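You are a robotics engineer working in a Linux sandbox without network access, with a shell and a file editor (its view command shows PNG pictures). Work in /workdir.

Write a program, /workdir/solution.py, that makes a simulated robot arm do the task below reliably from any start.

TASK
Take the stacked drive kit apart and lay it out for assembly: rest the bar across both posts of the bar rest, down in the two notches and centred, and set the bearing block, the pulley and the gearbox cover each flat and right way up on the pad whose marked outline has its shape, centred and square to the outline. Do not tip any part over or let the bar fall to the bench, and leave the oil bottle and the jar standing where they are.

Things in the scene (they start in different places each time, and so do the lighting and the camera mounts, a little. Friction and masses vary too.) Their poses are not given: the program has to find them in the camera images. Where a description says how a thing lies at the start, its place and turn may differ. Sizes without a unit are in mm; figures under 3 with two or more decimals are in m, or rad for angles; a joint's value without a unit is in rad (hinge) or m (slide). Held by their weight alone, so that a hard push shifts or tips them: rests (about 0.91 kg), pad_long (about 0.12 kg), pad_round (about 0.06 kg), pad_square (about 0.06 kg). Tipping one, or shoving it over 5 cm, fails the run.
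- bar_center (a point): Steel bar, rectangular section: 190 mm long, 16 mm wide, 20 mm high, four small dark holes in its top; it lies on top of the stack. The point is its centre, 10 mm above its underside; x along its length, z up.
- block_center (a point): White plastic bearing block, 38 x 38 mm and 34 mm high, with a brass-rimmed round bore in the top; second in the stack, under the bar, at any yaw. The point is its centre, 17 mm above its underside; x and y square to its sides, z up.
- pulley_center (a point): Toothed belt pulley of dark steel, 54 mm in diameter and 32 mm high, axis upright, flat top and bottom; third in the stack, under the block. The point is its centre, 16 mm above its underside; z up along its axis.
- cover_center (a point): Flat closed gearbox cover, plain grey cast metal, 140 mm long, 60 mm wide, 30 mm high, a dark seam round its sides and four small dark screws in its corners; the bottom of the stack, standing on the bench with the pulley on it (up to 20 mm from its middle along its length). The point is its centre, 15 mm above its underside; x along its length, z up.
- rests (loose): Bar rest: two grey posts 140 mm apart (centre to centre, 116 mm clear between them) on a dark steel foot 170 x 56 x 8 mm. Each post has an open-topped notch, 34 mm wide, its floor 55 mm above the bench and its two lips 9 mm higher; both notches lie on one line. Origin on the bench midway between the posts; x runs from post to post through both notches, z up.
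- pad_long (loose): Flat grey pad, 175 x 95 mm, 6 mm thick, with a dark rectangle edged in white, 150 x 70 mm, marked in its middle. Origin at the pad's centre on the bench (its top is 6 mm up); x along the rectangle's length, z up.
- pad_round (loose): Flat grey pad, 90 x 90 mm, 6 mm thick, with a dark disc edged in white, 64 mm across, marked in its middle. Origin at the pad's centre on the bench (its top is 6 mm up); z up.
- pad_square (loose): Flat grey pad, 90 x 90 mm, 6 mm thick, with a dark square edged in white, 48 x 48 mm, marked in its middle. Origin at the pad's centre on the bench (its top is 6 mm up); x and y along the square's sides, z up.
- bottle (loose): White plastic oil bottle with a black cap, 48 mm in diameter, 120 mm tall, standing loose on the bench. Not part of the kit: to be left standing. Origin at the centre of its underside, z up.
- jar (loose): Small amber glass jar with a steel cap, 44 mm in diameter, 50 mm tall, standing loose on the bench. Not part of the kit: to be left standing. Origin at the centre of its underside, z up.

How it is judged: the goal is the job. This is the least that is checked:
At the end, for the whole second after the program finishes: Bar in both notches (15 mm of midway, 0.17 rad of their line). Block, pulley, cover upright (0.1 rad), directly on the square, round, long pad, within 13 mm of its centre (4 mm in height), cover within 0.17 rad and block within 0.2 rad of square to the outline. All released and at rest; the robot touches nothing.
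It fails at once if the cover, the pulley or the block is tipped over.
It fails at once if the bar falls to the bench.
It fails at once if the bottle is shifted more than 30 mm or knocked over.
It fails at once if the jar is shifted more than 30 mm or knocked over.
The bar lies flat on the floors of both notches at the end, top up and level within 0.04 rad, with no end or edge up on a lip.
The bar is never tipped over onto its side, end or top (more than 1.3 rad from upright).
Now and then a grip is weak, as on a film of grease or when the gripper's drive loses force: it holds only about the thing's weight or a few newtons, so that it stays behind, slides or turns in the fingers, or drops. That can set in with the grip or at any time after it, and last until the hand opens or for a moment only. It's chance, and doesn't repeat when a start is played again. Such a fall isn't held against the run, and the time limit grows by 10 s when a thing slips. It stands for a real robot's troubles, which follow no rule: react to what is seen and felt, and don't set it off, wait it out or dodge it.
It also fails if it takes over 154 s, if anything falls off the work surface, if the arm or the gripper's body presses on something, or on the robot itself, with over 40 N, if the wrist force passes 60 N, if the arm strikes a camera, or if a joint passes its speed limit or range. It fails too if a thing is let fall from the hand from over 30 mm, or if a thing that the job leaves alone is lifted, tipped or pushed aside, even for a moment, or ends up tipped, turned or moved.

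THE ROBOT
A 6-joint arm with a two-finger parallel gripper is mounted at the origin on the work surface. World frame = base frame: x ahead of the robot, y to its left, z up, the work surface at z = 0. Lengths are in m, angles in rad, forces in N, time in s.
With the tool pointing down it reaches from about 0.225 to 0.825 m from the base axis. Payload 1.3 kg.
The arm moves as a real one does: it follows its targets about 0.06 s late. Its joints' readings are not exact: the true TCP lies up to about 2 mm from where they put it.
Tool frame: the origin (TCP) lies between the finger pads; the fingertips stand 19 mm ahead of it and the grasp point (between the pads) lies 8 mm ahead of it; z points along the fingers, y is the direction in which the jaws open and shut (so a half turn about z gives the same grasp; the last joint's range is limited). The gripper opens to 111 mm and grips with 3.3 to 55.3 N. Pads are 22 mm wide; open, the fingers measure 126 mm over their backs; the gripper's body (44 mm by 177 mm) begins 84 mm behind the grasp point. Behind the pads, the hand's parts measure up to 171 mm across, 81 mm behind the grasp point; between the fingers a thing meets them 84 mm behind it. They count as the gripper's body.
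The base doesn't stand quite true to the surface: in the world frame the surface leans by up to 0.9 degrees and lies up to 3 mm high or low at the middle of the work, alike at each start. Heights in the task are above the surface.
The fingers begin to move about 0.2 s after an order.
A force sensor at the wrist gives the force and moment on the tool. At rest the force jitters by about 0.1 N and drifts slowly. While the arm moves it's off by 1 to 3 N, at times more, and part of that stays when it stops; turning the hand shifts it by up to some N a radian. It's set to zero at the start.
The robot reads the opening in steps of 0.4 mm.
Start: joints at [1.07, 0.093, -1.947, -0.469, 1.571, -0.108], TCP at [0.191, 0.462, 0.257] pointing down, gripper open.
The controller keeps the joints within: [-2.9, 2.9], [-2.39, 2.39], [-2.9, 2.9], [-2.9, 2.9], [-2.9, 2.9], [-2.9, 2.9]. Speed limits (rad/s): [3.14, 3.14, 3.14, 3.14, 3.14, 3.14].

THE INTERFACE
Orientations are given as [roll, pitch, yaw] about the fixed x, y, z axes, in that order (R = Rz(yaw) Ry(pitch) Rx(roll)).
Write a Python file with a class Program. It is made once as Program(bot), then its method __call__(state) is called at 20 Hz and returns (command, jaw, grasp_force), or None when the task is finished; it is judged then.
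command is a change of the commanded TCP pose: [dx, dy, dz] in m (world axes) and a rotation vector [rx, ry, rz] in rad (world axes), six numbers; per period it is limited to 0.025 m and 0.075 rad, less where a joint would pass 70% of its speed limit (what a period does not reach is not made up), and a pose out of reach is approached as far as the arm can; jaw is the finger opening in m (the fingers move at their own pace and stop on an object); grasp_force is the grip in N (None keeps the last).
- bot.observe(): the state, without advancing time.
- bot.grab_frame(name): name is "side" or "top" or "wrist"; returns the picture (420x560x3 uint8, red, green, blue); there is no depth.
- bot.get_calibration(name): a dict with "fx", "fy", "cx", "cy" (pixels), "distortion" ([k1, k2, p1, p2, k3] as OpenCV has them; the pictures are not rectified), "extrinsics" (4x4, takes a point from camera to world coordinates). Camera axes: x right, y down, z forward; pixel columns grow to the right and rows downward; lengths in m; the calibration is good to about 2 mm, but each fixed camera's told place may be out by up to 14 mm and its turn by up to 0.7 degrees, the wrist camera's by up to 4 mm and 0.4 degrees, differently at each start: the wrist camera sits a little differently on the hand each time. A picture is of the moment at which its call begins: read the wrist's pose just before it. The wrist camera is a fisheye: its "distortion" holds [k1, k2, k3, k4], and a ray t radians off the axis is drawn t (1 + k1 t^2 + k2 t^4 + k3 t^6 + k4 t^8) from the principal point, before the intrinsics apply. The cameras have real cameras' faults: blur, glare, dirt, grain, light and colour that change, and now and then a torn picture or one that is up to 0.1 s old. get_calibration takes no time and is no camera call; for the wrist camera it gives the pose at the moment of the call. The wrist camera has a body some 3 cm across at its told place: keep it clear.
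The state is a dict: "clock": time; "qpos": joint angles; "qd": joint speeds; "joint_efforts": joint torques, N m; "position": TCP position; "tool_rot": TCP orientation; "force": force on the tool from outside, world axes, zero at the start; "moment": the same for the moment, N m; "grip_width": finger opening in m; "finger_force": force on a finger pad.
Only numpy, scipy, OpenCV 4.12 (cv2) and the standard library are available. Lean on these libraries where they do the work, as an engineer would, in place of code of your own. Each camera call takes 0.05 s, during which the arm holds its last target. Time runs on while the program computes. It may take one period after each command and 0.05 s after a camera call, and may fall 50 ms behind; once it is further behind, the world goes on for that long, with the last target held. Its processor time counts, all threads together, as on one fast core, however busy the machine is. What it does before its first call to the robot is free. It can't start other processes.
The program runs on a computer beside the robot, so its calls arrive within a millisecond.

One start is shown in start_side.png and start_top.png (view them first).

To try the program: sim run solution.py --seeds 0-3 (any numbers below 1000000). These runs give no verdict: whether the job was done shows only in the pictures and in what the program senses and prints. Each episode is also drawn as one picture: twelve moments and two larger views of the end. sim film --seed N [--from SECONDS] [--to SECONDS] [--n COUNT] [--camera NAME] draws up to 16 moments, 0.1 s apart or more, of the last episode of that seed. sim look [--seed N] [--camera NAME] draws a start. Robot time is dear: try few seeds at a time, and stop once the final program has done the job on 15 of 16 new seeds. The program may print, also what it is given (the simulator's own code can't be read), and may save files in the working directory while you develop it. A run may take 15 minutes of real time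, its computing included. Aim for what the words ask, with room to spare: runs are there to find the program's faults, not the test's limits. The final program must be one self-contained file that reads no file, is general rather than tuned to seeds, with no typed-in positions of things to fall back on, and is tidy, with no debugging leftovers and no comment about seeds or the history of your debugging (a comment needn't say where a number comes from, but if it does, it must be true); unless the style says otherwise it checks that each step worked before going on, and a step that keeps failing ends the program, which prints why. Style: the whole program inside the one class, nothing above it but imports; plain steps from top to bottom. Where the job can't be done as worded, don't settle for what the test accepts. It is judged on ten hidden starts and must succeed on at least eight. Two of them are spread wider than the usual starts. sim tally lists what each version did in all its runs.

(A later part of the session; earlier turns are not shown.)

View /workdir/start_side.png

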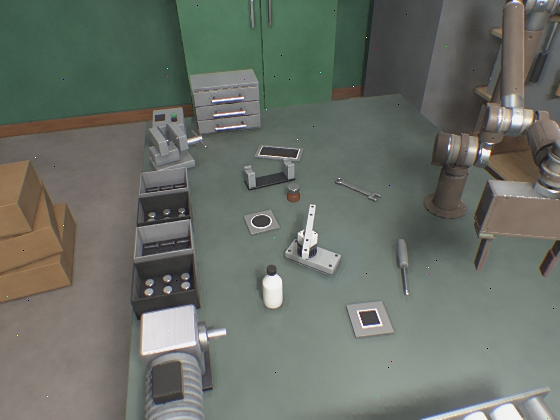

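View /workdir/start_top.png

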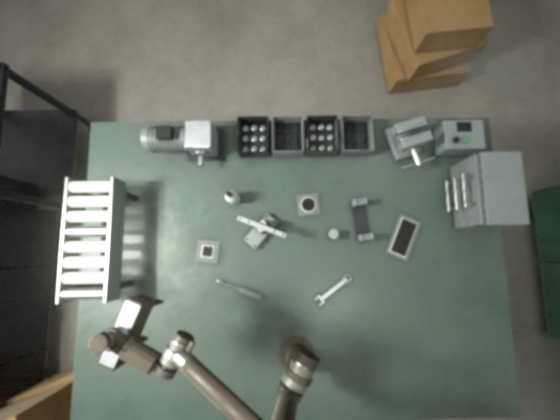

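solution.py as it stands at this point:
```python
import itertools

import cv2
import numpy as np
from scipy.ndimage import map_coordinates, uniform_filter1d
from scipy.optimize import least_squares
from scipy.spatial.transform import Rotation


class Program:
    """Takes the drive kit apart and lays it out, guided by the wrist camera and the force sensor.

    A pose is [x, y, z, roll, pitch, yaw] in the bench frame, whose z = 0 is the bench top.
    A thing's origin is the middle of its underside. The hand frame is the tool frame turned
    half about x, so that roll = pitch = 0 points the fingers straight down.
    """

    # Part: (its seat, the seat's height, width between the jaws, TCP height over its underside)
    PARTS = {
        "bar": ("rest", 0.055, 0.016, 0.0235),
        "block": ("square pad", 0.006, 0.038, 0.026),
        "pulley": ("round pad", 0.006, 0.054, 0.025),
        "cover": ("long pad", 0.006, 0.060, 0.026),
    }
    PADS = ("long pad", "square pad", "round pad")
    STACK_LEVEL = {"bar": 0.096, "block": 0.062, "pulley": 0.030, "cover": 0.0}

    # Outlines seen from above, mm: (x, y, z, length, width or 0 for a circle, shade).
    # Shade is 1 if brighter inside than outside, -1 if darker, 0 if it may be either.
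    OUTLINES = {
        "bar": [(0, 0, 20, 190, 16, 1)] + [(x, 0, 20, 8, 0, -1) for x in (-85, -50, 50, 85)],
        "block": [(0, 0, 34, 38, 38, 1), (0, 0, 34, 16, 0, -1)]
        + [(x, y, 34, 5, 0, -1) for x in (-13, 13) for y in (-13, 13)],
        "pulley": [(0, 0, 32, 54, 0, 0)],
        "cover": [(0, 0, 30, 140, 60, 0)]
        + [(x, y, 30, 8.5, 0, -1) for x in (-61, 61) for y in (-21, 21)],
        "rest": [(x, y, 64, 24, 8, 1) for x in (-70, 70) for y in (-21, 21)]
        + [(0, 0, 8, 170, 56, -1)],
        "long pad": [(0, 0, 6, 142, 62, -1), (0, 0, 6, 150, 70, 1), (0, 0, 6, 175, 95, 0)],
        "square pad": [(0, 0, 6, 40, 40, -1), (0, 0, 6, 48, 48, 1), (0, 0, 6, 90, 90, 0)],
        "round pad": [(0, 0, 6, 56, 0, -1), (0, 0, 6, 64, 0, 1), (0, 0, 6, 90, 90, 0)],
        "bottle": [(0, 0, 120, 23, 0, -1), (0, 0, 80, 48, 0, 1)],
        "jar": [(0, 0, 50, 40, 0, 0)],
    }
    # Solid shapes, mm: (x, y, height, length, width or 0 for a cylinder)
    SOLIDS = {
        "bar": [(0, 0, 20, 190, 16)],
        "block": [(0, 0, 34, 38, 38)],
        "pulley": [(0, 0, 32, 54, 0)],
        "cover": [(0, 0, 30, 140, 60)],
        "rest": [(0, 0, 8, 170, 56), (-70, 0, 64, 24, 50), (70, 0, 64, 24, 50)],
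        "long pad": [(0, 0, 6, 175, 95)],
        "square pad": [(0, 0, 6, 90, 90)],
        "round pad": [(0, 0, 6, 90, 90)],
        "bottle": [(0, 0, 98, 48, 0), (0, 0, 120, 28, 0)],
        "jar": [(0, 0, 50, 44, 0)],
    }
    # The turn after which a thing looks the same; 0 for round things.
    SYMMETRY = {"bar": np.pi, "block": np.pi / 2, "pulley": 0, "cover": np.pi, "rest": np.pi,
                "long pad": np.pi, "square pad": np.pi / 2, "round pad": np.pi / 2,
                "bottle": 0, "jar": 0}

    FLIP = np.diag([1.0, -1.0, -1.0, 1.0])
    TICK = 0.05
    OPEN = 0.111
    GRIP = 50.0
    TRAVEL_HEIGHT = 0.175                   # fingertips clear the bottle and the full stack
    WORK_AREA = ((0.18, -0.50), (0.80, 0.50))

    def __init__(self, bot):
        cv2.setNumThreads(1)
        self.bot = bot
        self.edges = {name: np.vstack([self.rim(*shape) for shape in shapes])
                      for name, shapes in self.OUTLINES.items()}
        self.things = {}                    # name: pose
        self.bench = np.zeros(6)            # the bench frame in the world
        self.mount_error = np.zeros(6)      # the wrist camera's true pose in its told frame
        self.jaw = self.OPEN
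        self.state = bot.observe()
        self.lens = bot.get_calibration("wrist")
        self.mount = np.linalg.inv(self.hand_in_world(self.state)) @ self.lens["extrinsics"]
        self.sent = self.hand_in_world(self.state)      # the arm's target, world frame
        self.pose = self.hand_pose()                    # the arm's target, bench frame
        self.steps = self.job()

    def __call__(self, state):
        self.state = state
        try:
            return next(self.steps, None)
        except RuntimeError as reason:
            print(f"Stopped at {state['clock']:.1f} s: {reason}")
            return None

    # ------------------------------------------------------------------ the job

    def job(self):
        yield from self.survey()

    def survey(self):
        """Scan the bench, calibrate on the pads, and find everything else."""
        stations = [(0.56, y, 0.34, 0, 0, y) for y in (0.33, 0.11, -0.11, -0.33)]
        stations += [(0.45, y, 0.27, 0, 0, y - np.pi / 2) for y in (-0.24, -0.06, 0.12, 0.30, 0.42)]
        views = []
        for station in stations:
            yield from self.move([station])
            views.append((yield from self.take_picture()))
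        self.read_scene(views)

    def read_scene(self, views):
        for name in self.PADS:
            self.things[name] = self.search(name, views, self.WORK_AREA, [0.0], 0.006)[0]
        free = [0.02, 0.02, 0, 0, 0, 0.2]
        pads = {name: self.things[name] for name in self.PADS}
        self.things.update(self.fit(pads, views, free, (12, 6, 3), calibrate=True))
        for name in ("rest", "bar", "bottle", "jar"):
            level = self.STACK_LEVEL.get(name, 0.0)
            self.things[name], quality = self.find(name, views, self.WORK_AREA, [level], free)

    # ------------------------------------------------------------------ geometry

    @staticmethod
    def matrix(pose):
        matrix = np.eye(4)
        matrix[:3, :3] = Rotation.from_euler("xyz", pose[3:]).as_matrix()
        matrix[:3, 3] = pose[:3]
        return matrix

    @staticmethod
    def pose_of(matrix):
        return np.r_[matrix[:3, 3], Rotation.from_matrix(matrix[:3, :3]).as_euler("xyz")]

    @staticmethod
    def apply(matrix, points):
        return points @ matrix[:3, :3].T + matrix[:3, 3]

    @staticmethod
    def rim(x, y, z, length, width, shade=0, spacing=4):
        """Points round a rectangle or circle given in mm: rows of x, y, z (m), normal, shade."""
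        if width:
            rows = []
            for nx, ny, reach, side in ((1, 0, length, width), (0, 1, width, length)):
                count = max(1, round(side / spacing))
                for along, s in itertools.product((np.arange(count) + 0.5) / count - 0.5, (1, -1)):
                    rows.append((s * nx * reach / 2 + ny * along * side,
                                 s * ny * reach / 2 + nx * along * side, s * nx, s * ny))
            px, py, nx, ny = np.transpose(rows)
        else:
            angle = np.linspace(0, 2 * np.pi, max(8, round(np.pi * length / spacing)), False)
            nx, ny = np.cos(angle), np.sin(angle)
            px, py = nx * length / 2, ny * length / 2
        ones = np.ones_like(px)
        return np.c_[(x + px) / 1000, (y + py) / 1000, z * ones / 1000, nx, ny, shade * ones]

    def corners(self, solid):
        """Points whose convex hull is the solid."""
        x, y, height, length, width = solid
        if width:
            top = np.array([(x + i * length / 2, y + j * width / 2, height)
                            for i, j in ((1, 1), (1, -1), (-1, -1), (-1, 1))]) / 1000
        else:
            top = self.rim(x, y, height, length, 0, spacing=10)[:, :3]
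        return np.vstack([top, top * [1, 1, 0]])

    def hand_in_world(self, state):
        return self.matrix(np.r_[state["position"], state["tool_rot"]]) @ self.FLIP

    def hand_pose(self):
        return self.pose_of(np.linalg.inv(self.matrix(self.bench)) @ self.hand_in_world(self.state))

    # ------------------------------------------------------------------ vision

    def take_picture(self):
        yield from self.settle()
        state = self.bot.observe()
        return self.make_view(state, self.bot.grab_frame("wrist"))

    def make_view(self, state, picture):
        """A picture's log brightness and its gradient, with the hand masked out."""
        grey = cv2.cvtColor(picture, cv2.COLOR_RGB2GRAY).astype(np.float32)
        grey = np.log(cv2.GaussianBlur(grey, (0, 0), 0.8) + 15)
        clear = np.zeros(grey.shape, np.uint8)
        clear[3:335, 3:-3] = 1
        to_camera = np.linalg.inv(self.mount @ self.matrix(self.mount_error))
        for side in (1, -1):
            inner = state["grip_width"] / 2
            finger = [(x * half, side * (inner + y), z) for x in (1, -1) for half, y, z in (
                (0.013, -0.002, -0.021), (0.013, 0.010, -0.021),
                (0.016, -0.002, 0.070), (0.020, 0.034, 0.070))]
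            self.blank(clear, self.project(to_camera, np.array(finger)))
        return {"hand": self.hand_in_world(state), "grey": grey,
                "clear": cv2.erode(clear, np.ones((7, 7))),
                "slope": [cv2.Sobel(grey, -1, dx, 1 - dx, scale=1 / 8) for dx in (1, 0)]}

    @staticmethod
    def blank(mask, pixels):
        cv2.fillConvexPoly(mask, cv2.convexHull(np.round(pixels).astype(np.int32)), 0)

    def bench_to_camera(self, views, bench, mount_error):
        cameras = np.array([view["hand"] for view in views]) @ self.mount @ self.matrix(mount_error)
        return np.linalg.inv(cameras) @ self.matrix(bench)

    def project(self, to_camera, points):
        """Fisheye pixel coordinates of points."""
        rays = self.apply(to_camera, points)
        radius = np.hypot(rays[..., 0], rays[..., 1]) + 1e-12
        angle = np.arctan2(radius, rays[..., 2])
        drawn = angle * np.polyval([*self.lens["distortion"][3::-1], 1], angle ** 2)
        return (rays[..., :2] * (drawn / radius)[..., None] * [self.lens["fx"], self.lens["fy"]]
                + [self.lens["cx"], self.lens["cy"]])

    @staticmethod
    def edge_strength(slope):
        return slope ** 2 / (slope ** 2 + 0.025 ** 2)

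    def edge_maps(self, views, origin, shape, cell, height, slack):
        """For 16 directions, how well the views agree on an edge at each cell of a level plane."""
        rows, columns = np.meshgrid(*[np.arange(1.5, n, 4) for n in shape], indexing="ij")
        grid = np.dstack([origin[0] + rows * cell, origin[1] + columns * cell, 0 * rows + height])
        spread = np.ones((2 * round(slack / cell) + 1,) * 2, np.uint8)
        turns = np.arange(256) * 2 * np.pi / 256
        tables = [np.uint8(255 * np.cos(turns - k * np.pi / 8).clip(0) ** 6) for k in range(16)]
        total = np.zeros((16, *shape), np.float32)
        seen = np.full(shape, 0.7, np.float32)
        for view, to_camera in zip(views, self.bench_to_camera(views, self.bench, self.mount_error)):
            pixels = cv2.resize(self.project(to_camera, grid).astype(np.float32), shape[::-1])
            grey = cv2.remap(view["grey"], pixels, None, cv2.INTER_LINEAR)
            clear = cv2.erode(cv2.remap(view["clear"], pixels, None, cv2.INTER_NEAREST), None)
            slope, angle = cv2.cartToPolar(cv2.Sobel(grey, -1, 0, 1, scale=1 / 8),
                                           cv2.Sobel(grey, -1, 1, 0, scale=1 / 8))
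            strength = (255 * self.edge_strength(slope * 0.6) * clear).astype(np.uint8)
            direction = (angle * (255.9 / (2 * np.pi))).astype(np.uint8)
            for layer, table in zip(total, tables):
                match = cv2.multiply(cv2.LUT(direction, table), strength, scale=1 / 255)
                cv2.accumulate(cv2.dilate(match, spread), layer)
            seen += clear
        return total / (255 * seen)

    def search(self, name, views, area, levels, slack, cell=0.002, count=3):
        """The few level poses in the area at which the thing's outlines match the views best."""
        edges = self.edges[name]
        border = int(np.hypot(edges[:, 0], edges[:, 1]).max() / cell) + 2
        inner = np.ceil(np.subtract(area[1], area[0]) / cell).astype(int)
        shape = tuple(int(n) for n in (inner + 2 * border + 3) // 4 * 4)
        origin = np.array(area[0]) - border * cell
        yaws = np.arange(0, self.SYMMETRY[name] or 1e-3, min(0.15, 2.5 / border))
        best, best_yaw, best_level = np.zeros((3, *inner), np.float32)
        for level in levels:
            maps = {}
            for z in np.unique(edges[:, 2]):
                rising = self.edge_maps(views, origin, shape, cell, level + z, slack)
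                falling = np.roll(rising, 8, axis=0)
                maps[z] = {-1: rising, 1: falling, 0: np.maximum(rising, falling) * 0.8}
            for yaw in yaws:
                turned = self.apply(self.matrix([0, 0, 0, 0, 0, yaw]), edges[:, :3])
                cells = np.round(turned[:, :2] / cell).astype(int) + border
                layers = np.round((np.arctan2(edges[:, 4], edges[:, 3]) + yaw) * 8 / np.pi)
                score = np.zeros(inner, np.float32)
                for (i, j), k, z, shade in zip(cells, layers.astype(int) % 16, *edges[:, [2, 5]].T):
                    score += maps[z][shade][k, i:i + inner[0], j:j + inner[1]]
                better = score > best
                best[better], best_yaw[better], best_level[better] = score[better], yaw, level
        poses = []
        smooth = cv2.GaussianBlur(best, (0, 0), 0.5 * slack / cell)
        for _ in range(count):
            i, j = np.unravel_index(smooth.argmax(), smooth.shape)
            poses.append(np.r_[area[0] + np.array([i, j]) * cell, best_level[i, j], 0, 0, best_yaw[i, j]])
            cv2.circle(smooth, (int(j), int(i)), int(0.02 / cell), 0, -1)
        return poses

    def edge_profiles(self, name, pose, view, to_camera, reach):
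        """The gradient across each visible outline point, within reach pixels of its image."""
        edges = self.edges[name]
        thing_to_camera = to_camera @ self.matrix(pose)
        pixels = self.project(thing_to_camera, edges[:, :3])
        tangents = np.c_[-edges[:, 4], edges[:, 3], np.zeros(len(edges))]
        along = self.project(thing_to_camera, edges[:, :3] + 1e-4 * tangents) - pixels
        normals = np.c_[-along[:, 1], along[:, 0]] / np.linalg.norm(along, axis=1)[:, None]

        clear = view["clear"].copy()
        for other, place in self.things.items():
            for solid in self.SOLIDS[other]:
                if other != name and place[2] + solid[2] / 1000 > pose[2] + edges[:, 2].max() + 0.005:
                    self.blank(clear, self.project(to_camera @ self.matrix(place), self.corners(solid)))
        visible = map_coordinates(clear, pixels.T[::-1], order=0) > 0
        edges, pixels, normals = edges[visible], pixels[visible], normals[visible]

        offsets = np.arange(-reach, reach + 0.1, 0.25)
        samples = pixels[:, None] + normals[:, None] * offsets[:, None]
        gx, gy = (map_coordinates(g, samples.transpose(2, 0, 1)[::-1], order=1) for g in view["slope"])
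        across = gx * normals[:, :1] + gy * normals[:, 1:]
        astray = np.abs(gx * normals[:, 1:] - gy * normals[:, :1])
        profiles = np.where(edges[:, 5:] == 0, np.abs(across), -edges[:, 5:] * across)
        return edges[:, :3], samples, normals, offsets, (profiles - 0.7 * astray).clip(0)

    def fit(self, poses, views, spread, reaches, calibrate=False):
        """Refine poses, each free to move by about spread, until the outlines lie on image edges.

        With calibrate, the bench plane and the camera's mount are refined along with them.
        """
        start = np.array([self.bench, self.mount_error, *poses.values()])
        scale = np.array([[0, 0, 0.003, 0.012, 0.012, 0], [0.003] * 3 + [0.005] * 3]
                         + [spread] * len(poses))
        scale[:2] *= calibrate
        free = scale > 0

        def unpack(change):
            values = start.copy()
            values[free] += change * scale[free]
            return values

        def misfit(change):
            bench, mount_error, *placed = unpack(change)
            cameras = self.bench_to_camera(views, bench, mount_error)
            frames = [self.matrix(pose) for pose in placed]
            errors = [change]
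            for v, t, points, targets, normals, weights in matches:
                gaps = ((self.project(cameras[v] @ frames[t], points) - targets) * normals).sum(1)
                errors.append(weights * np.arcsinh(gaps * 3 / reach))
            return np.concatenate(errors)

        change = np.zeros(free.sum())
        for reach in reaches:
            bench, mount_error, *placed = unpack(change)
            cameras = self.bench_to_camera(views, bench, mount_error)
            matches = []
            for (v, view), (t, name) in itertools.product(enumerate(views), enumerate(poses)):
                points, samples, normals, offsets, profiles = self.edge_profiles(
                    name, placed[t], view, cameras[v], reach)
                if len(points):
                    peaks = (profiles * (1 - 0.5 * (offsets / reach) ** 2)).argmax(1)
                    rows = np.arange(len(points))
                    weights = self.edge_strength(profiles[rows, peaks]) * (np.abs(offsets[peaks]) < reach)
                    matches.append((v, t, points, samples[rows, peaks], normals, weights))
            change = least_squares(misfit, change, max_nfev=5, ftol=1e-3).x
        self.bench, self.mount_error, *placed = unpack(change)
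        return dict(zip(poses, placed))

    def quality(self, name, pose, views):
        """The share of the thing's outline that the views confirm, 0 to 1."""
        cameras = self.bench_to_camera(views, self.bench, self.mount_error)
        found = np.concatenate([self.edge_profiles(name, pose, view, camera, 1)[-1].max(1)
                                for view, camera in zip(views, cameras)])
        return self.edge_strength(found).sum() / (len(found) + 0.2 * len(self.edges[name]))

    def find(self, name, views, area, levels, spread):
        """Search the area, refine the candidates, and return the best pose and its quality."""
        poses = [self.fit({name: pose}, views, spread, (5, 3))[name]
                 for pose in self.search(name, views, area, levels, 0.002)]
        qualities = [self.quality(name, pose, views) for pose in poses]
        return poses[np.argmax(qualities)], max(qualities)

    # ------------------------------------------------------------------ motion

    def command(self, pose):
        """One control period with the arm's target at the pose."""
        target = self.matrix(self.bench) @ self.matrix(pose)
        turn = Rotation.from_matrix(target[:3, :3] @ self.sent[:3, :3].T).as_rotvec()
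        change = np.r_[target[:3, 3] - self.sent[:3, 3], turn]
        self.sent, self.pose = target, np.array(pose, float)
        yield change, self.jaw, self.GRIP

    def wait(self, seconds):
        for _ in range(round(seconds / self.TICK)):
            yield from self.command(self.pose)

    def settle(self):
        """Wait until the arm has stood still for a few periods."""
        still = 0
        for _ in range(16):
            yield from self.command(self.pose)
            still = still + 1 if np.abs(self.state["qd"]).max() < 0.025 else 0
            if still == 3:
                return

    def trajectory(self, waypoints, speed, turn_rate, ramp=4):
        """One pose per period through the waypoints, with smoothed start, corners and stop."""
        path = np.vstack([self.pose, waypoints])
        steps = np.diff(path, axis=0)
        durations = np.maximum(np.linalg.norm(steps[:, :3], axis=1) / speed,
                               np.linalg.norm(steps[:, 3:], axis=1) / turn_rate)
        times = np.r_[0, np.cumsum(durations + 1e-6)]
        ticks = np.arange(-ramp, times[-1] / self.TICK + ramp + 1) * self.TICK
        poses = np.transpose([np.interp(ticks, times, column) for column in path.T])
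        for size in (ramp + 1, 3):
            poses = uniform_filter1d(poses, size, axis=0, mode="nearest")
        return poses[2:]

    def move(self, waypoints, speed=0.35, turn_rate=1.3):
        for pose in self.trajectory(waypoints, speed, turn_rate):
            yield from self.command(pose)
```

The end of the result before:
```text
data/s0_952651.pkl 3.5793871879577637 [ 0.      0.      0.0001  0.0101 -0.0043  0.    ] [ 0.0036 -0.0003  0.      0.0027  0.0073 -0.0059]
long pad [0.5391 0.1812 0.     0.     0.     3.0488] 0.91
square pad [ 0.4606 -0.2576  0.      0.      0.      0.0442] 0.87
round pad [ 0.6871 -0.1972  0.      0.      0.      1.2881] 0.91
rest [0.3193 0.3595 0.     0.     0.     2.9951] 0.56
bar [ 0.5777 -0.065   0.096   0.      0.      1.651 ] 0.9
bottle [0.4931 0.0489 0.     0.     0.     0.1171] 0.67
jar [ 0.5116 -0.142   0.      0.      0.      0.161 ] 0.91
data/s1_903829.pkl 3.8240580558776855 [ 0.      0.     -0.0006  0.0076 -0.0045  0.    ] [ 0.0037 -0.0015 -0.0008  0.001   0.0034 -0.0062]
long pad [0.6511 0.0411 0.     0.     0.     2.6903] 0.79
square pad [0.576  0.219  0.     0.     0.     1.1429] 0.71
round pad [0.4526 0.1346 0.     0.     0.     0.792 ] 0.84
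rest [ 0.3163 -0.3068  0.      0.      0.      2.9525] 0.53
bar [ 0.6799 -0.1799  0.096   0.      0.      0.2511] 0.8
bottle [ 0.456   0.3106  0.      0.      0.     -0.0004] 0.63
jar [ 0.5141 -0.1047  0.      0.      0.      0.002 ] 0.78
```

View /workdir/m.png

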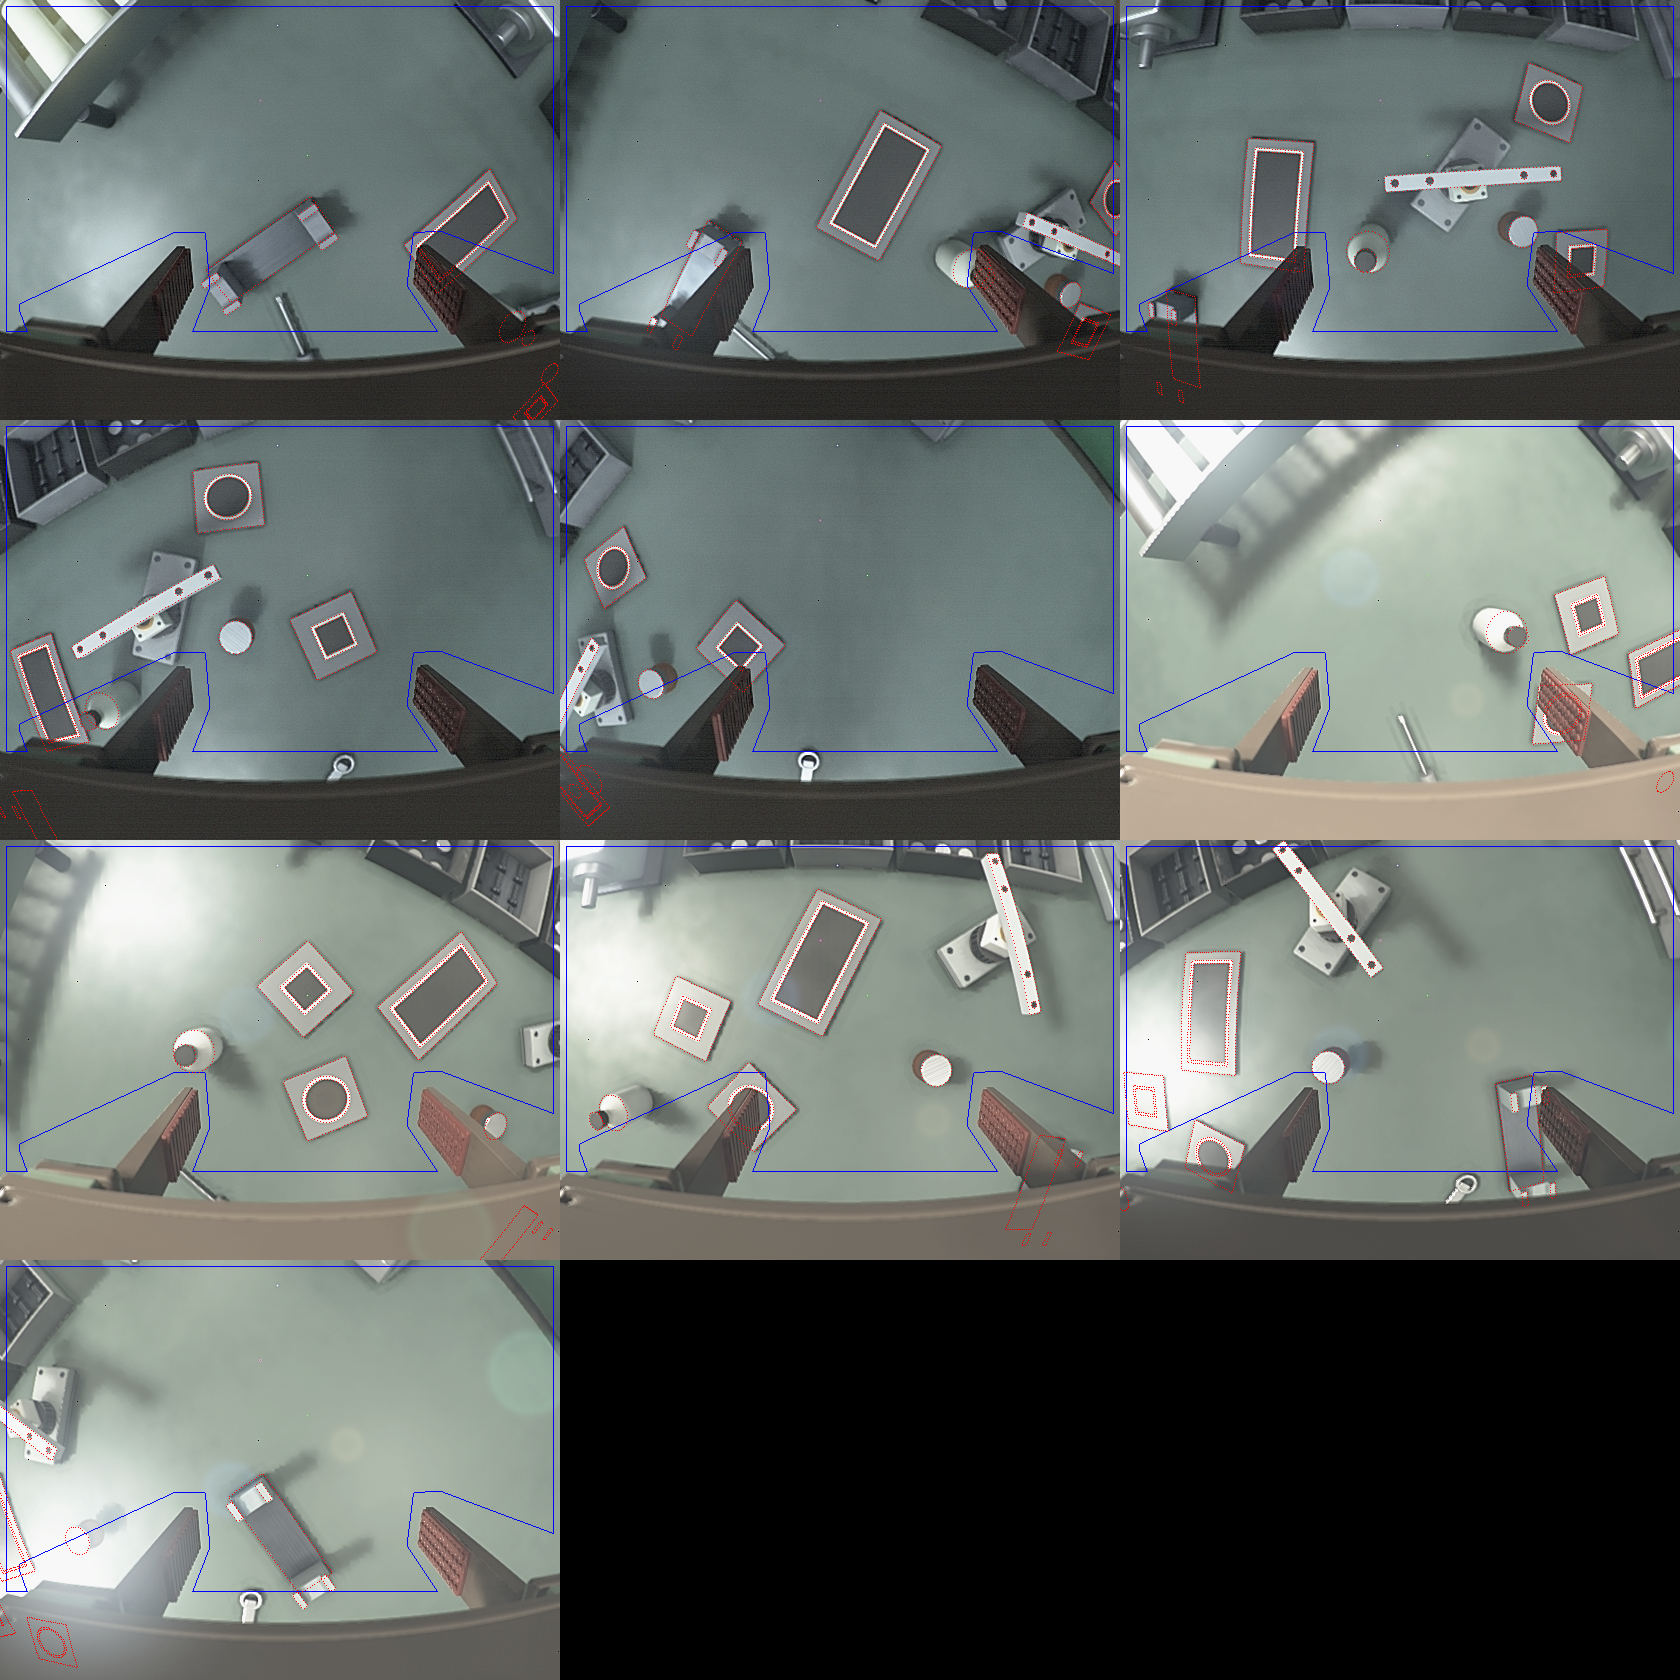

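```bash
cd /workdir; cat > edit1.py <<'E'
s=open('solution.py').read()
a=s.index("    # ------------------------------------------------------------------ the job")
b=s.index("    # ------------------------------------------------------------------ geometry")
job='''    # ------------------------------------------------------------------ the job

    def job(self):
        yield from self.survey()
        for part in self.PARTS:
            yield from self.locate(part, self.choose_grasp(part)[0][5])
            for attempt in itertools.count(1):
                yield from self.transfer(part)
                yield from self.locate(part, self.pose[5])
                if self.is_seated(part):
                    break
                if attempt == self.ATTEMPTS:
                    raise RuntimeError(f"the {part} is not on its seat after {attempt} tries")
        yield from self.settle()
        print("Done: all four parts are laid out.")

    def survey(self):
        """Scan the bench, calibrate on the pads, and find everything else."""
        self.read_scene((yield from self.scan()))

    def scan(self):
        stations = [(0.56, y, 0.34, 0, 0, y) for y in (0.33, 0.11, -0.11, -0.33)]
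        stations += [(0.45, y, 0.27, 0, 0, y - np.pi / 2) for y in (-0.26, -0.04, 0.18, 0.40)]
        views = []
        for station in stations:
            yield from self.travel(np.array(station))
            views.append((yield from self.take_picture()))
        self.sent = self.hand_in_world(self.state)
        return views

    def read_scene(self, views):
        free = [0.02, 0.02, 0, 0, 0, 0.2]
        pads = {name: self.search(name, views, self.WORK_AREA, [0.0], 0.006)[0] for name in self.PADS}
        self.things.update(self.fit(pads, views, free, (12, 6, 3), calibrate=True))
        self.pose = np.r_[self.hand_pose()[:3], self.pose[3:]]
        for name in ("bar", "rest", "bottle", "jar"):
            level = self.STACK_LEVEL.get(name, 0.0)
            self.things[name], quality = self.find(name, views, self.WORK_AREA, [level], free)
        for name in ("block", "pulley"):
            self.things[name] = np.r_[self.things["bar"][:2], self.STACK_LEVEL[name], 0, 0, 0]
        area = self.area_around(self.things["bar"], 0.04)
        self.things["cover"], quality = self.find("cover", views, area, [0.0], free)

    def locate(self, part, yaw):
        """Measure the part's pose from two close views, looking further afield if it has moved."""
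        guess = self.things[part]
        free = [0.02, 0.02, 0.005, 0.03, 0.03, 0.2]
        height = max(self.TRAVEL_HEIGHT, guess[2] + 0.12)
        views = yield from self.look(guess, height, yaw, [(-0.045, 0.04), (-0.01, -0.03)])
        pose, quality = self.find(part, views, self.area_around(guess, 0.03), [guess[2]], free)
        if quality < self.MIN_QUALITY:
            views += yield from self.look(guess, 0.28, yaw, [(-0.07, -0.05), (0.03, 0.05)])
            pose, quality = self.find(part, views, self.area_around(guess, 0.15),
                                      self.levels_near(part, guess), free)
        if quality < self.MIN_QUALITY:
            raise RuntimeError(f"cannot find the {part} standing right way up")
        self.things[part] = pose

    def look(self, place, height, yaw, offsets):
        """Views from above a place, each offset along the hand's x and y."""
        above = self.matrix([*place[:2], height, 0, 0, yaw])
        views = []
        for offset in offsets:
            yield from self.travel(np.r_[self.apply(above, np.r_[offset, 0]), 0, 0, yaw])
            views.append((yield from self.take_picture()))
        return views

    def is_seated(self, part):
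        """Whether the part lies centred, square and flat on its seat."""
        error = self.pose_of(np.linalg.inv(self.seat(part)) @ self.matrix(self.things[part]))
        period = self.SYMMETRY[part]
        twist = (error[5] + period / 2) % period - period / 2 if period else 0.0
        print(f"{part}: {1000 * error[0]:.1f}, {1000 * error[1]:.1f}, {1000 * error[2]:.1f} mm"
              f" and {twist:.3f} rad from its seat")
        return np.hypot(*error[:2]) < 0.005 and abs(error[2]) < 0.004 and abs(twist) < 0.06

    def transfer(self, part):
        """One try at taking the part to its seat. Ends with the hand open and empty."""
        pick, grip, goal = self.choose_grasp(part)
        width = self.PARTS[part][2]

        # Grasp.
        self.jaw = width + self.JAW_ROOM
        yield from self.travel(pick + [0, 0, 0.04, 0, 0, 0])
        yield from self.correct_sag()
        if not (yield from self.move([pick], speed=0.08, guard=8)):
            print(f"{part}: touched something on the way down")
            return (yield from self.release(part))
        yield from self.move_jaws(0.0)
        if abs(self.state["grip_width"] - width) > 0.004:
            print(f"{part}: the jaws stopped at {1000 * self.state['grip_width']:.0f} mm")
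            return (yield from self.release(part))

        # Lift, and see whether the part came along.
        lifted = np.r_[pick[:2], pick[2] + self.CLEARANCE, goal[3:5], pick[5]]
        yield from self.move([lifted], speed=0.1, holding=part)
        slip = yield from self.slip_in_hand(part, grip)
        if slip is None or abs(slip[2]) > 0.004 or abs(slip[4]) > 0.06:
            print(f"{part}: slipped as it was lifted")
            yield from self.set_down(part, pick, 0.02)
            return (yield from self.release(part))

        # Carry, and see how the part now sits in the fingers.
        route = self.plan_carry(part, grip, goal)
        yield from self.move(route, speed=0.2, turn_rate=1.0, guard=15, holding=part)
        slip = yield from self.slip_in_hand(part, grip)
        self.things[part] = self.pose_of(self.matrix(self.pose) @ np.linalg.inv(grip))
        if slip is None:
            print(f"{part}: slipped out on the way")
            self.things[part][2:5] = 0
            return (yield from self.release(part))

        # Set it down.
        yield from self.correct_sag()
        yield from self.set_down(part, goal, 0.005)
        self.things[part] = self.pose_of(self.matrix(goal) @ np.linalg.inv(grip))
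        yield from self.release(part)

    def slip_in_hand(self, part, grip):
        """The part's pose relative to where it was gripped, or None if it is not in the hand."""
        if not self.is_holding(part):
            return None
        view = yield from self.take_picture()
        gripped = self.matrix(self.hand_pose()) @ np.linalg.inv(grip)
        poses = []
        for drop in (0.0, 0.009, 0.018):
            guess = self.pose_of(gripped) - [0, 0, drop, 0, 0, 0]
            poses.append(self.fit({part: guess}, [view], [0.003, 0.003, 0.01, 0.1, 0.1, 0.02], (8, 3))[part])
        pose = max(poses, key=lambda pose: self.quality(part, pose, [view]))
        return self.pose_of(np.linalg.inv(gripped) @ self.matrix(pose))

    def is_holding(self, part):
        return self.state["grip_width"] > self.PARTS[part][2] - 0.006

    def set_down(self, part, goal, margin):
        """Lower the part until it bears on what is under it, slowly from margin above the goal."""
        yield from self.move([goal + [0, 0, margin, 0, 0, 0]], speed=0.06, guard=8, holding=part)
        yield from self.wait(0.15)
        yield from self.move([goal - [0, 0, 0.006, 0, 0, 0]], speed=0.012, guard=3.5, holding=part)

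    def release(self, part):
        """Open the jaws and rise straight up."""
        yield from self.move_jaws(max(self.state["grip_width"], self.PARTS[part][2]) + self.JAW_ROOM)
        yield from self.move([self.pose + [0, 0, 0.04, 0, 0, 0]], speed=0.15)
        self.jaw = self.OPEN

    # ------------------------------------------------------------------ planning

    def seat(self, part):
        name, height = self.PARTS[part][:2]
        return self.matrix(self.things[name] + [0, 0, height, 0, 0, 0])

    @staticmethod
    def area_around(pose, reach):
        return pose[:2] - reach, pose[:2] + reach

    def levels_near(self, part, place):
        """The heights of the surfaces near a place that the part could have landed on."""
        tops = [pose[2] + self.SOLIDS[name][-1][2] / 1000 for name, pose in self.things.items()
                if name != part and name in self.PARTS and np.hypot(*(pose - place)[:2]) < 0.15]
        return [0.002, self.PARTS[part][1], *tops]

    def hand_points(self, opening):
        """Points on the underside of the fingers and the gripper's body, in the hand frame."""
        mm = 1000 * opening
        slabs = [(0, side * (mm + thick) / 2, z, 22, thick) for side in (1, -1)
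                 for z, thick in ((-19, 8), (20, 16))]
        slabs += [(0, 0, 73, 44, 177), (0, 0, 73, 14, 150)]
        return np.vstack([self.rim(*slab, spacing=8)[:, :3] for slab in slabs])

    def room_around(self, hand, points, obstacles):
        """The sideways gap between the hand and anything that stands higher than its underside."""
        points = self.apply(hand, points)
        obstacles = obstacles[np.hypot(*(obstacles[:, :2] - hand[:2, 3]).T) < 0.15]
        gaps = cdist(points[:, :2], obstacles[:, :2])
        return gaps[points[:, 2:] < obstacles[:, 2] + 0.002].min(initial=0.03)

    def wrist_yaws(self, pose):
        """The pose, a whole number of turns round, wherever the last joint allows it."""
        bearing = np.arctan2(pose[1], pose[0]) - 0.1
        return [pose + [0, 0, 0, 0, 0, turn] for turn in (-2 * np.pi, 0, 2 * np.pi)
                if abs(pose[5] + turn - bearing) < 2.55]

    def choose_grasp(self, part):
        """The hand's pose at the pick, relative to the part, and at the seat.

        Prefers room around the hand at both ends, then an upright hand, then little turning.
        """
        _, _, width, height = self.PARTS[part]
        obstacles = np.vstack([self.apply(self.matrix(pose), self.rim(*solid)[:, :3])
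                               for name, pose in self.things.items() if name != part
                               for solid in self.SOLIDS[name]])
        points = self.hand_points(width + self.JAW_ROOM)
        turns = np.arange(0, 6.28, self.SYMMETRY[part] or np.pi / 8)

        def stances(frame, lean):
            for turn in turns:
                grip = (self.matrix([0, 0, height + 0.008 * abs(lean), 0, lean, turn])
                        @ self.matrix([0, 0, 0.008, 0, 0, 0]))
                cramped = 1 - self.room_around(frame @ grip, points, obstacles) / 0.03
                for pose in self.wrist_yaws(self.pose_of(frame @ grip) * [1, 1, 1, 0, 1, 1]):
                    yield 20 * cramped ** 2 + 0.1 * pose[5] ** 2, pose, grip

        options = []
        for lean in (0.0, -0.45, 0.45):
            for (a, pick, grip), (b, goal, _) in itertools.product(
                    stances(self.matrix(self.things[part]), lean), stances(self.seat(part), lean)):
                turning = abs(goal[5] - pick[5]) + 0.4 * abs(pick[5] - self.pose[5])
                options.append((a + b + turning + 20 * abs(lean), pick, grip, goal))
        return min(options, key=lambda option: option[0])[1:]

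    def height_map(self, part, margin):
        """Heights of everything but the part, grown sideways by margin, in 4 mm cells."""
        heights = np.full((300, 400), 0.13, np.float32)
        for (low, high), height in ((self.LOW_AREA, 0.025), (self.CLEAR_AREA, 0.0)):
            (i, j), (k, l) = self.cell_of(np.array([low, high]))
            heights[i:k, j:l] = height
        for name, pose in self.things.items():
            for solid in self.SOLIDS[name] if name != part else []:
                points = self.apply(self.matrix(pose), self.corners(solid))
                layer = np.zeros_like(heights)
                hull = cv2.convexHull(self.cell_of(points)[:, ::-1].copy())
                heights = np.maximum(heights, cv2.fillConvexPoly(layer, hull, points[:, 2].max()))
        size = 2 * round(margin / 0.004) + 1
        return cv2.dilate(heights, cv2.getStructuringElement(cv2.MORPH_ELLIPSE, (size, size)))

    @staticmethod
    def cell_of(points):
        return np.round((points[..., :2] + [0.1, 0.8]) / 0.004).clip(0, [299, 399]).astype(np.int32)

    def plan_carry(self, part, grip, goal):
        """Waypoints to just above the goal: a short, low curve that goes round things, not over.

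        A part that slips out on such a route has a short fall onto a clear bench.
        """
        start = self.pose
        lean = self.matrix([0, 0, 0, *goal[3:5], 0])
        load = self.apply(lean @ np.linalg.inv(grip),
                          self.rim(*self.SOLIDS[part][0], spacing=12)[:, :3] * [1, 1, 0])
        points = np.vstack([load, self.apply(lean, self.hand_points(self.PARTS[part][2])[::3])])
        heights = self.height_map(part, 0.016)

        t = np.linspace(0, 1, 50)[:, None]
        line = goal[:2] - start[:2]
        aside = np.array([-line[1], line[0]]) / (np.hypot(*line) + 1e-9)
        bends = np.linspace(-0.3, 0.3, 7)
        routes = []
        for first, second, (begin, end) in itertools.product(bends, bends, ((0, 1), (0, 0.4), (0.6, 1))):
            route = start + t * (goal - start)
            route[:, :2] += 3 * t * (1 - t) * ((1 - t) * first + t * second) * aside
            route[:, 5] = np.interp(t[:, 0], (begin, end), (start[5], goal[5]))
            spots = (route[:, :1] + 1j * route[:, 1:2]
                     + np.exp(1j * route[:, 5:]) * (points[:, 0] + 1j * points[:, 1]))
            cells = self.cell_of(np.dstack([spots.real, spots.imag]))
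            under = heights[cells[..., 0], cells[..., 1]]
            floor = (under - points[:, 2]).max(1) + self.CLEARANCE
            floor[[0, -1]] = np.maximum(floor[[0, -1]], [start[2], goal[2] + self.CLEARANCE])
            along = np.r_[0, np.cumsum(np.hypot(*np.diff(route[:, :2], axis=0).T))]
            route[:, 2] = (maximum_filter1d(floor, 3) - 1.5 * np.abs(along - along[:, None])).max(1)

            steps = np.diff(np.vstack([start, route, goal]), axis=0)
            lengths = np.maximum(np.linalg.norm(steps[:, :3], axis=1), 0.2 * np.abs(steps[:, 5]))
            beneath = under[:, :len(load)].max(1)
            risk = 1 + 15 * (route[:, 2] + load[:, 2].min()) + 1.0 * (beneath > 0) + 40 * beneath
            reach = np.hypot(route[:, 0], route[:, 1])
            out_of_reach = reach.min() < 0.27 or reach.max() > 0.78
            routes.append((lengths @ np.r_[risk, risk[-1]] + 100 * out_of_reach, route))
        route = min(routes, key=lambda option: option[0])[1]
        return np.vstack([route, goal + [0, 0, self.CLEARANCE, 0, 0, 0]])

'''
s=s[:a]+job+s[b:]
a=s.index("    def move(self, waypoints")
s=s[:a]+'''    def move(self, waypoints, speed=0.35, turn_rate=1.4, guard=25, holding=None):
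        """Follow the waypoints. Stops and returns False on a push over guard (N) or a lost part."""
        force = np.array(self.state["force"])
        for pose in self.trajectory(waypoints, speed, turn_rate):
            yield from self.command(pose)
            if holding and not self.is_holding(holding):
                return False
            if np.linalg.norm(self.state["force"] - force) > guard:
                return False
        return True

    def travel(self, goal):
        """Take the empty hand to the goal, crossing the bench above everything on it."""
        waypoints = [np.r_[pose[:2], max(pose[2], self.TRAVEL_HEIGHT), pose[3:]]
                     for pose in (self.pose, goal)]
        if not (yield from self.move([*waypoints, goal])):
            raise RuntimeError("the hand ran into something")

    def correct_sag(self):
        """Make up the gap between where the arm was sent and where it is."""
        yield from self.settle()
        self.sent = self.hand_in_world(self.state)
        yield from self.command(self.pose)

    def move_jaws(self, opening):
        """Order an opening and wait until the fingers have stopped."""
        self.jaw = min(opening, self.OPEN)
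        yield from self.wait(0.3)
        for _ in range(20):
            before = self.state["grip_width"]
            yield from self.wait(0.1)
            if abs(self.state["grip_width"] - before) < 0.0005:
                return
'''
s=s.replace("from scipy.ndimage import map_coordinates, uniform_filter1d","from scipy.ndimage import map_coordinates, maximum_filter1d, uniform_filter1d")
s=s.replace("from scipy.spatial.transform","from scipy.spatial.distance import cdist\nfrom scipy.spatial.transform")
s=s.replace("TCP height over its underside","grasp height over its underside")
s=s.replace("0.016, 0.0235)","0.016, 0.015)").replace("0.038, 0.026)","0.038, 0.018)").replace("0.054, 0.025)","0.054, 0.017)").replace("0.060, 0.026)","0.060, 0.017)")
s=s.replace("""    WORK_AREA = ((0.18, -0.50), (0.80, 0.50))
""","""    JAW_ROOM = 0.026
    CLEARANCE = 0.018
    ATTEMPTS = 5
    MIN_QUALITY = 0.45
    WORK_AREA = ((0.18, -0.50), (0.80, 0.50))
    LOW_AREA = ((0.10, -0.50), (0.76, 0.50))
    CLEAR_AREA = ((0.30, -0.46), (0.72, 0.46))
""")
s=s.replace("(0.013, -0.002, -0.021), (0.013, 0.010, -0.021),\n                (0.016, -0.002, 0.070), (0.020, 0.034, 0.070))]","(0.011, 0.0, -0.019), (0.011, 0.008, -0.019), (0.011, 0.0, 0.03),\n                (0.012, 0.020, 0.060))]")
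open('solution.py','w').write(s)
E
python3 edit1.py
cat > devtail.py <<'E'

import pickle, time, os
np.set_printoptions(precision=4,suppress=True,linewidth=170)
Base=Program
class Program(Base):
    def __init__(s,bot):
        s.log=[]; s.raw=[]; s.ev=[]; s.tag=''
        super().__init__(bot)
    def note(s,*a): print(f"[{s.state['clock']:.1f}]",*a)
    def __call__(s,st):
        s.log.append(dict(st,pose=s.pose.copy(),jaw=s.jaw,tag=s.tag))
        try: r=super().__call__(st)
        except Exception:
            import traceback; print(traceback.format_exc()); r=None
        if r is None or len(s.log)%400==0: s.dump()
        return r
    def dump(s):
        name='runs/%08x.pkl'%(int(s.raw[0][1].astype(np.int64).sum())&0xffffffff)
        if not hasattr(s,'said'): print('FILE',name); s.said=1
        pickle.dump(dict(log=s.log,raw=s.raw,ev=s.ev,lens=s.lens,bench=s.bench,mount_error=s.mount_error,things=s.things),open(name,'wb'))
    def make_view(s,st,im):
        v=super().make_view(st,im); v['id']=len(s.raw); s.raw.append((st,im)); return v
    def read_scene(s,views):
        s.note('read_scene'); r=super().read_scene(views)
        s.note('bench',s.bench[2:5],'mount',s.mount_error,{n[:6]:round(float(s.quality(n,p,views)),2) for n,p in s.things.items()})
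        s.ev.append(('scene',None,[v['id'] for v in views],dict(s.things),None)); return r
    def find(s,name,views,area,levels,spread):
        p,q=super().find(name,views,area,levels,spread)
        if len(s.ev): 
            s.note('find',name,p,round(q,2)); s.ev.append(('find',name,[v['id'] for v in views],dict(s.things,**{name:p}),(area,levels,spread)))
        return p,q
    def slip_in_hand(s,part,grip):
        s.tag='slip'; r=yield from super().slip_in_hand(part,grip)
        s.note('inhand',part,r,'w %.4f ff %.1f'%(s.state['grip_width'],s.state['finger_force']),s.state['force'].round(1))
        if r is not None: s.ev.append(('hand',part,[len(s.raw)-1],dict(s.things,**{part:s.pose_of(s.matrix(s.hand_pose())@np.linalg.inv(grip)@s.matrix(r))}),grip))
        s.tag=''; return r
    def set_down(s,part,goal,*a):
        s.tag='down'; r=yield from super().set_down(part,goal,*a)
        s.note('down',part,(s.hand_pose()-goal)[:3],s.state['force'].round(1)); s.tag=''; return r
    def plan_carry(s,part,grip,goal):
        r=super().plan_carry(part,grip,goal); s.tag='carry'; s.ev.append(('route',part,[],dict(s.things),r)); return r
E
cat > go.sh <<'E'
#!/bin/bash
cd /workdir; mkdir -p runs; cat solution.py devtail.py $2 > dev.py; sim run dev.py --seeds $1 2>&1 | tee -a all.log
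E
chmod +x go.sh; ./go.sh 1
```

```text
seed 1: ran (128.08 s, 4.33 s of it while the program computed)
  peaks (forces smoothed over 0.04 s; joint_speed as a share of its limit): {'wrist_N': 6.15, 'joint_speed': 0.49}
  printed:
    [12.8] read_scene
    [12.8] bench [-0.0003  0.0106 -0.0037] mount [ 0.0013 -0.0009 -0.0003  0.0037  0.0068 -0.0109] {'long p': 0.92, 'square': 0.91, 'round ': 0.92, 'bar': 0.91, 'rest': 0.56, 'bottle': 0.56, 'jar': 0.93, 'block': 0.23, 'pulley': 0.53, 'cover': 0.88}
    [20.0] find bar [ 0.5798 -0.0627  0.0948 -0.0194 -0.0068  1.6564] 0.88
    [23.1] inhand bar [-0.0001 -0.0021 -0.0026 -0.1129  0.0208  0.0123] w 0.0158 ff 49.9 [-2.1  2.4 -2.9]
    FILE runs/02c69fec.pkl
    [27.3] inhand bar [-0.0012 -0.0022 -0.0041 -0.1188  0.0689  0.0176] w 0.0158 ff 49.9 [-1.5  0.  -2.8]
    [29.2] down bar [ 0.0007  0.0008 -0.0028] [-2.5 -0.7  2.4]
    [32.2] find bar [ 0.3202  0.3614  0.0534 -0.0003 -0.0048  3.0185] 0.89
    bar: -0.4, -2.2, -1.6 mm and 0.008 rad from its seat
    [35.6] find block [ 0.574  -0.0578  0.0609  0.003  -0.0217  0.1475] 0.87
    [39.4] inhand block [ 0.0035  0.0014  0.0041  0.0132 -0.0274  0.0075] w 0.0378 ff 50.0 [-1.5  0.1 -1.8]
    block: slipped as it was lifted
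    [42.0] down block [ 0.0007 -0.0036  0.0001] [-2.4  0.1  2.5]
    [45.5] find block [ 0.5756 -0.0601  0.0611  0.0115 -0.0115  0.1497] 0.88
    block: 122.3, 189.9, 55.1 mm and 0.100 rad from its seat
    [49.2] inhand block [ 0.0031  0.0009  0.0023  0.004  -0.0333  0.0095] w 0.0378 ff 50.0 [-1.  -0.2 -1.8]
    [52.1] inhand block [ 0.0033  0.0015  0.0035  0.0166 -0.0233 -0.0009] w 0.0378 ff 50.0 [-1.6 -0.3 -1.6]
    [53.8] down block [ 0.0003 -0.0015 -0.0002] [-2.9 -0.1  3.2]
    [57.3] find block [ 0.4651 -0.2557  0.0069  0.0225 -0.0221  0.0655] 0.86
    block: 2.2, 0.1, 0.9 mm and 0.016 rad from its seat
    [59.7] find pulley [ 0.5736 -0.0597  0.0286 -0.0161  0.035  -0.0048] 0.78
    [63.3] inhand pulley [ 0.0006  0.0001  0.0008 -0.0285  0.0147  0.    ] w 0.0533 ff 50.0 [-1.1  0.1 -3.4]
    [65.6] inhand pulley [ 0.0001  0.0015  0.001   0.0495  0.0219 -0.0001] w 0.0533 ff 50.0 [-1.3 -0.  -3.5]
    [67.6] down pulley [-0.0004 -0.0051 -0.0006] [-2.9  0.5  1.4]
    [71.4] find pulley [ 0.6903 -0.1984  0.0074 -0.0221  0.0438 -0.0093] 0.77
    pulley: -3.7, -2.0, 1.4 mm and 0.000 rad from its seat
    [73.9] find cover [ 0.5825 -0.0629 -0.0035 -0.0036  0.0051  2.5181] 0.86
    [77.8] inhand cover [ 0.0002 -0.0016 -0.0009 -0.024   0.0381  0.0068] w 0.0598 ff 50.0 [-2.   0.2 -4.4]
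    [80.1] inhand cover [-0.001  -0.0016 -0.0008 -0.0275  0.0061 -0.0003] w 0.0598 ff 50.0 [-1.4  0.1 -3.8]
    [82.4] down cover [ 0.0021 -0.0002 -0.004 ] [-2.8 -0.   0.2]
    [85.7] find cover [0.5398 0.1846 0.0006 0.0272 0.0005 3.0676] 0.84
    cover: -0.4, -0.6, -5.4 mm and 0.014 rad from its seat
    [89.6] inhand cover [-0.0009 -0.0012  0.0002  0.0011  0.0184 -0.0031] w 0.0598 ff 50.0 [-1.6 -0.  -4.3]
    [90.2] inhand cover [-0.0001 -0.0016 -0.0004 -0.0296  0.0334  0.0059] w 0.0598 ff 50.0 [-1.6  0.  -4.2]
    [92.4] down cover [ 0.0007  0.0007 -0.0049] [-2.2 -0.1 -0.2]
    [95.7] find cover [0.5389 0.1851 0.0013 0.0298 0.0179 3.0761] 0.84
    cover: 0.5, -1.0, -4.7 mm and 0.022 rad from its seat
    [99.7] inhand cover [-0.002   0.0005 -0.0024  0.0499  0.0449  0.0051] w 0.0598 ff 50.0 [-1.5 -0.1 -4. ]
    [100.3] inhand cover [-0.0001 -0.0017 -0.0014 -0.0386  0.0269  0.0088] w 0.0598 ff 50.0 [-1.7  0.3 -4. ]
    [102.4] down cover [ 0.0013  0.0004 -0.0035] [-2.  -0.2  0.6]
    [105.8] find cover [0.5396 0.1848 0.0012 0.0323 0.0156 3.0718] 0.84
    cover: -0.2, -0.7, -4.8 mm and 0.018 rad from its seat
    [109.8] inhand cover [-0.0015  0.0009 -0.0023  0.068   0.0457 -0.0038] w 0.0598 ff 50.0 [-1.4 -0.3 -4. ]
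    [110.4] inhand cover [-0.0006 -0.0012 -0.002  -0.0181  0.0386  0.0025] w 0.0598 ff 50.0 [-1.4 -0.3 -3.9]
    [112.4] down cover [ 0.001   0.0004 -0.0038] [-2.4 -0.3 -0.3]
    [116.1] find cover [0.5394 0.1849 0.0009 0.0299 0.0048 3.0648] 0.84
    cover: 0.1, -0.9, -5.1 mm and 0.011 rad from its seat
    [120.2] inhand cover [-0.0008 -0.0002 -0.0014  0.0309  0.0364 -0.0028] w 0.0598 ff 50.0 [-1.4  0.1 -3.8]
    [120.8] inhand cover [ 0.0002 -0.0011 -0.0013 -0.008   0.0294  0.0036] w 0.0598 ff 50.0 [-1.2  0.1 -4.1]
    [122.9] down cover [ 0.0008  0.0004 -0.0044] [-2.3 -0.3 -0.1]
    [126.6] find cover [0.5385 0.1848 0.0008 0.0325 0.0079 3.0693] 0.84
    cover: 0.9, -0.7, -5.2 mm and 0.015 rad from its seat
    Stopped at 126.6 s: the cover is not on its seat after 5 tries
seed 1 drawn, picture: /workdir/pics/film_4_1.png
1 run
```

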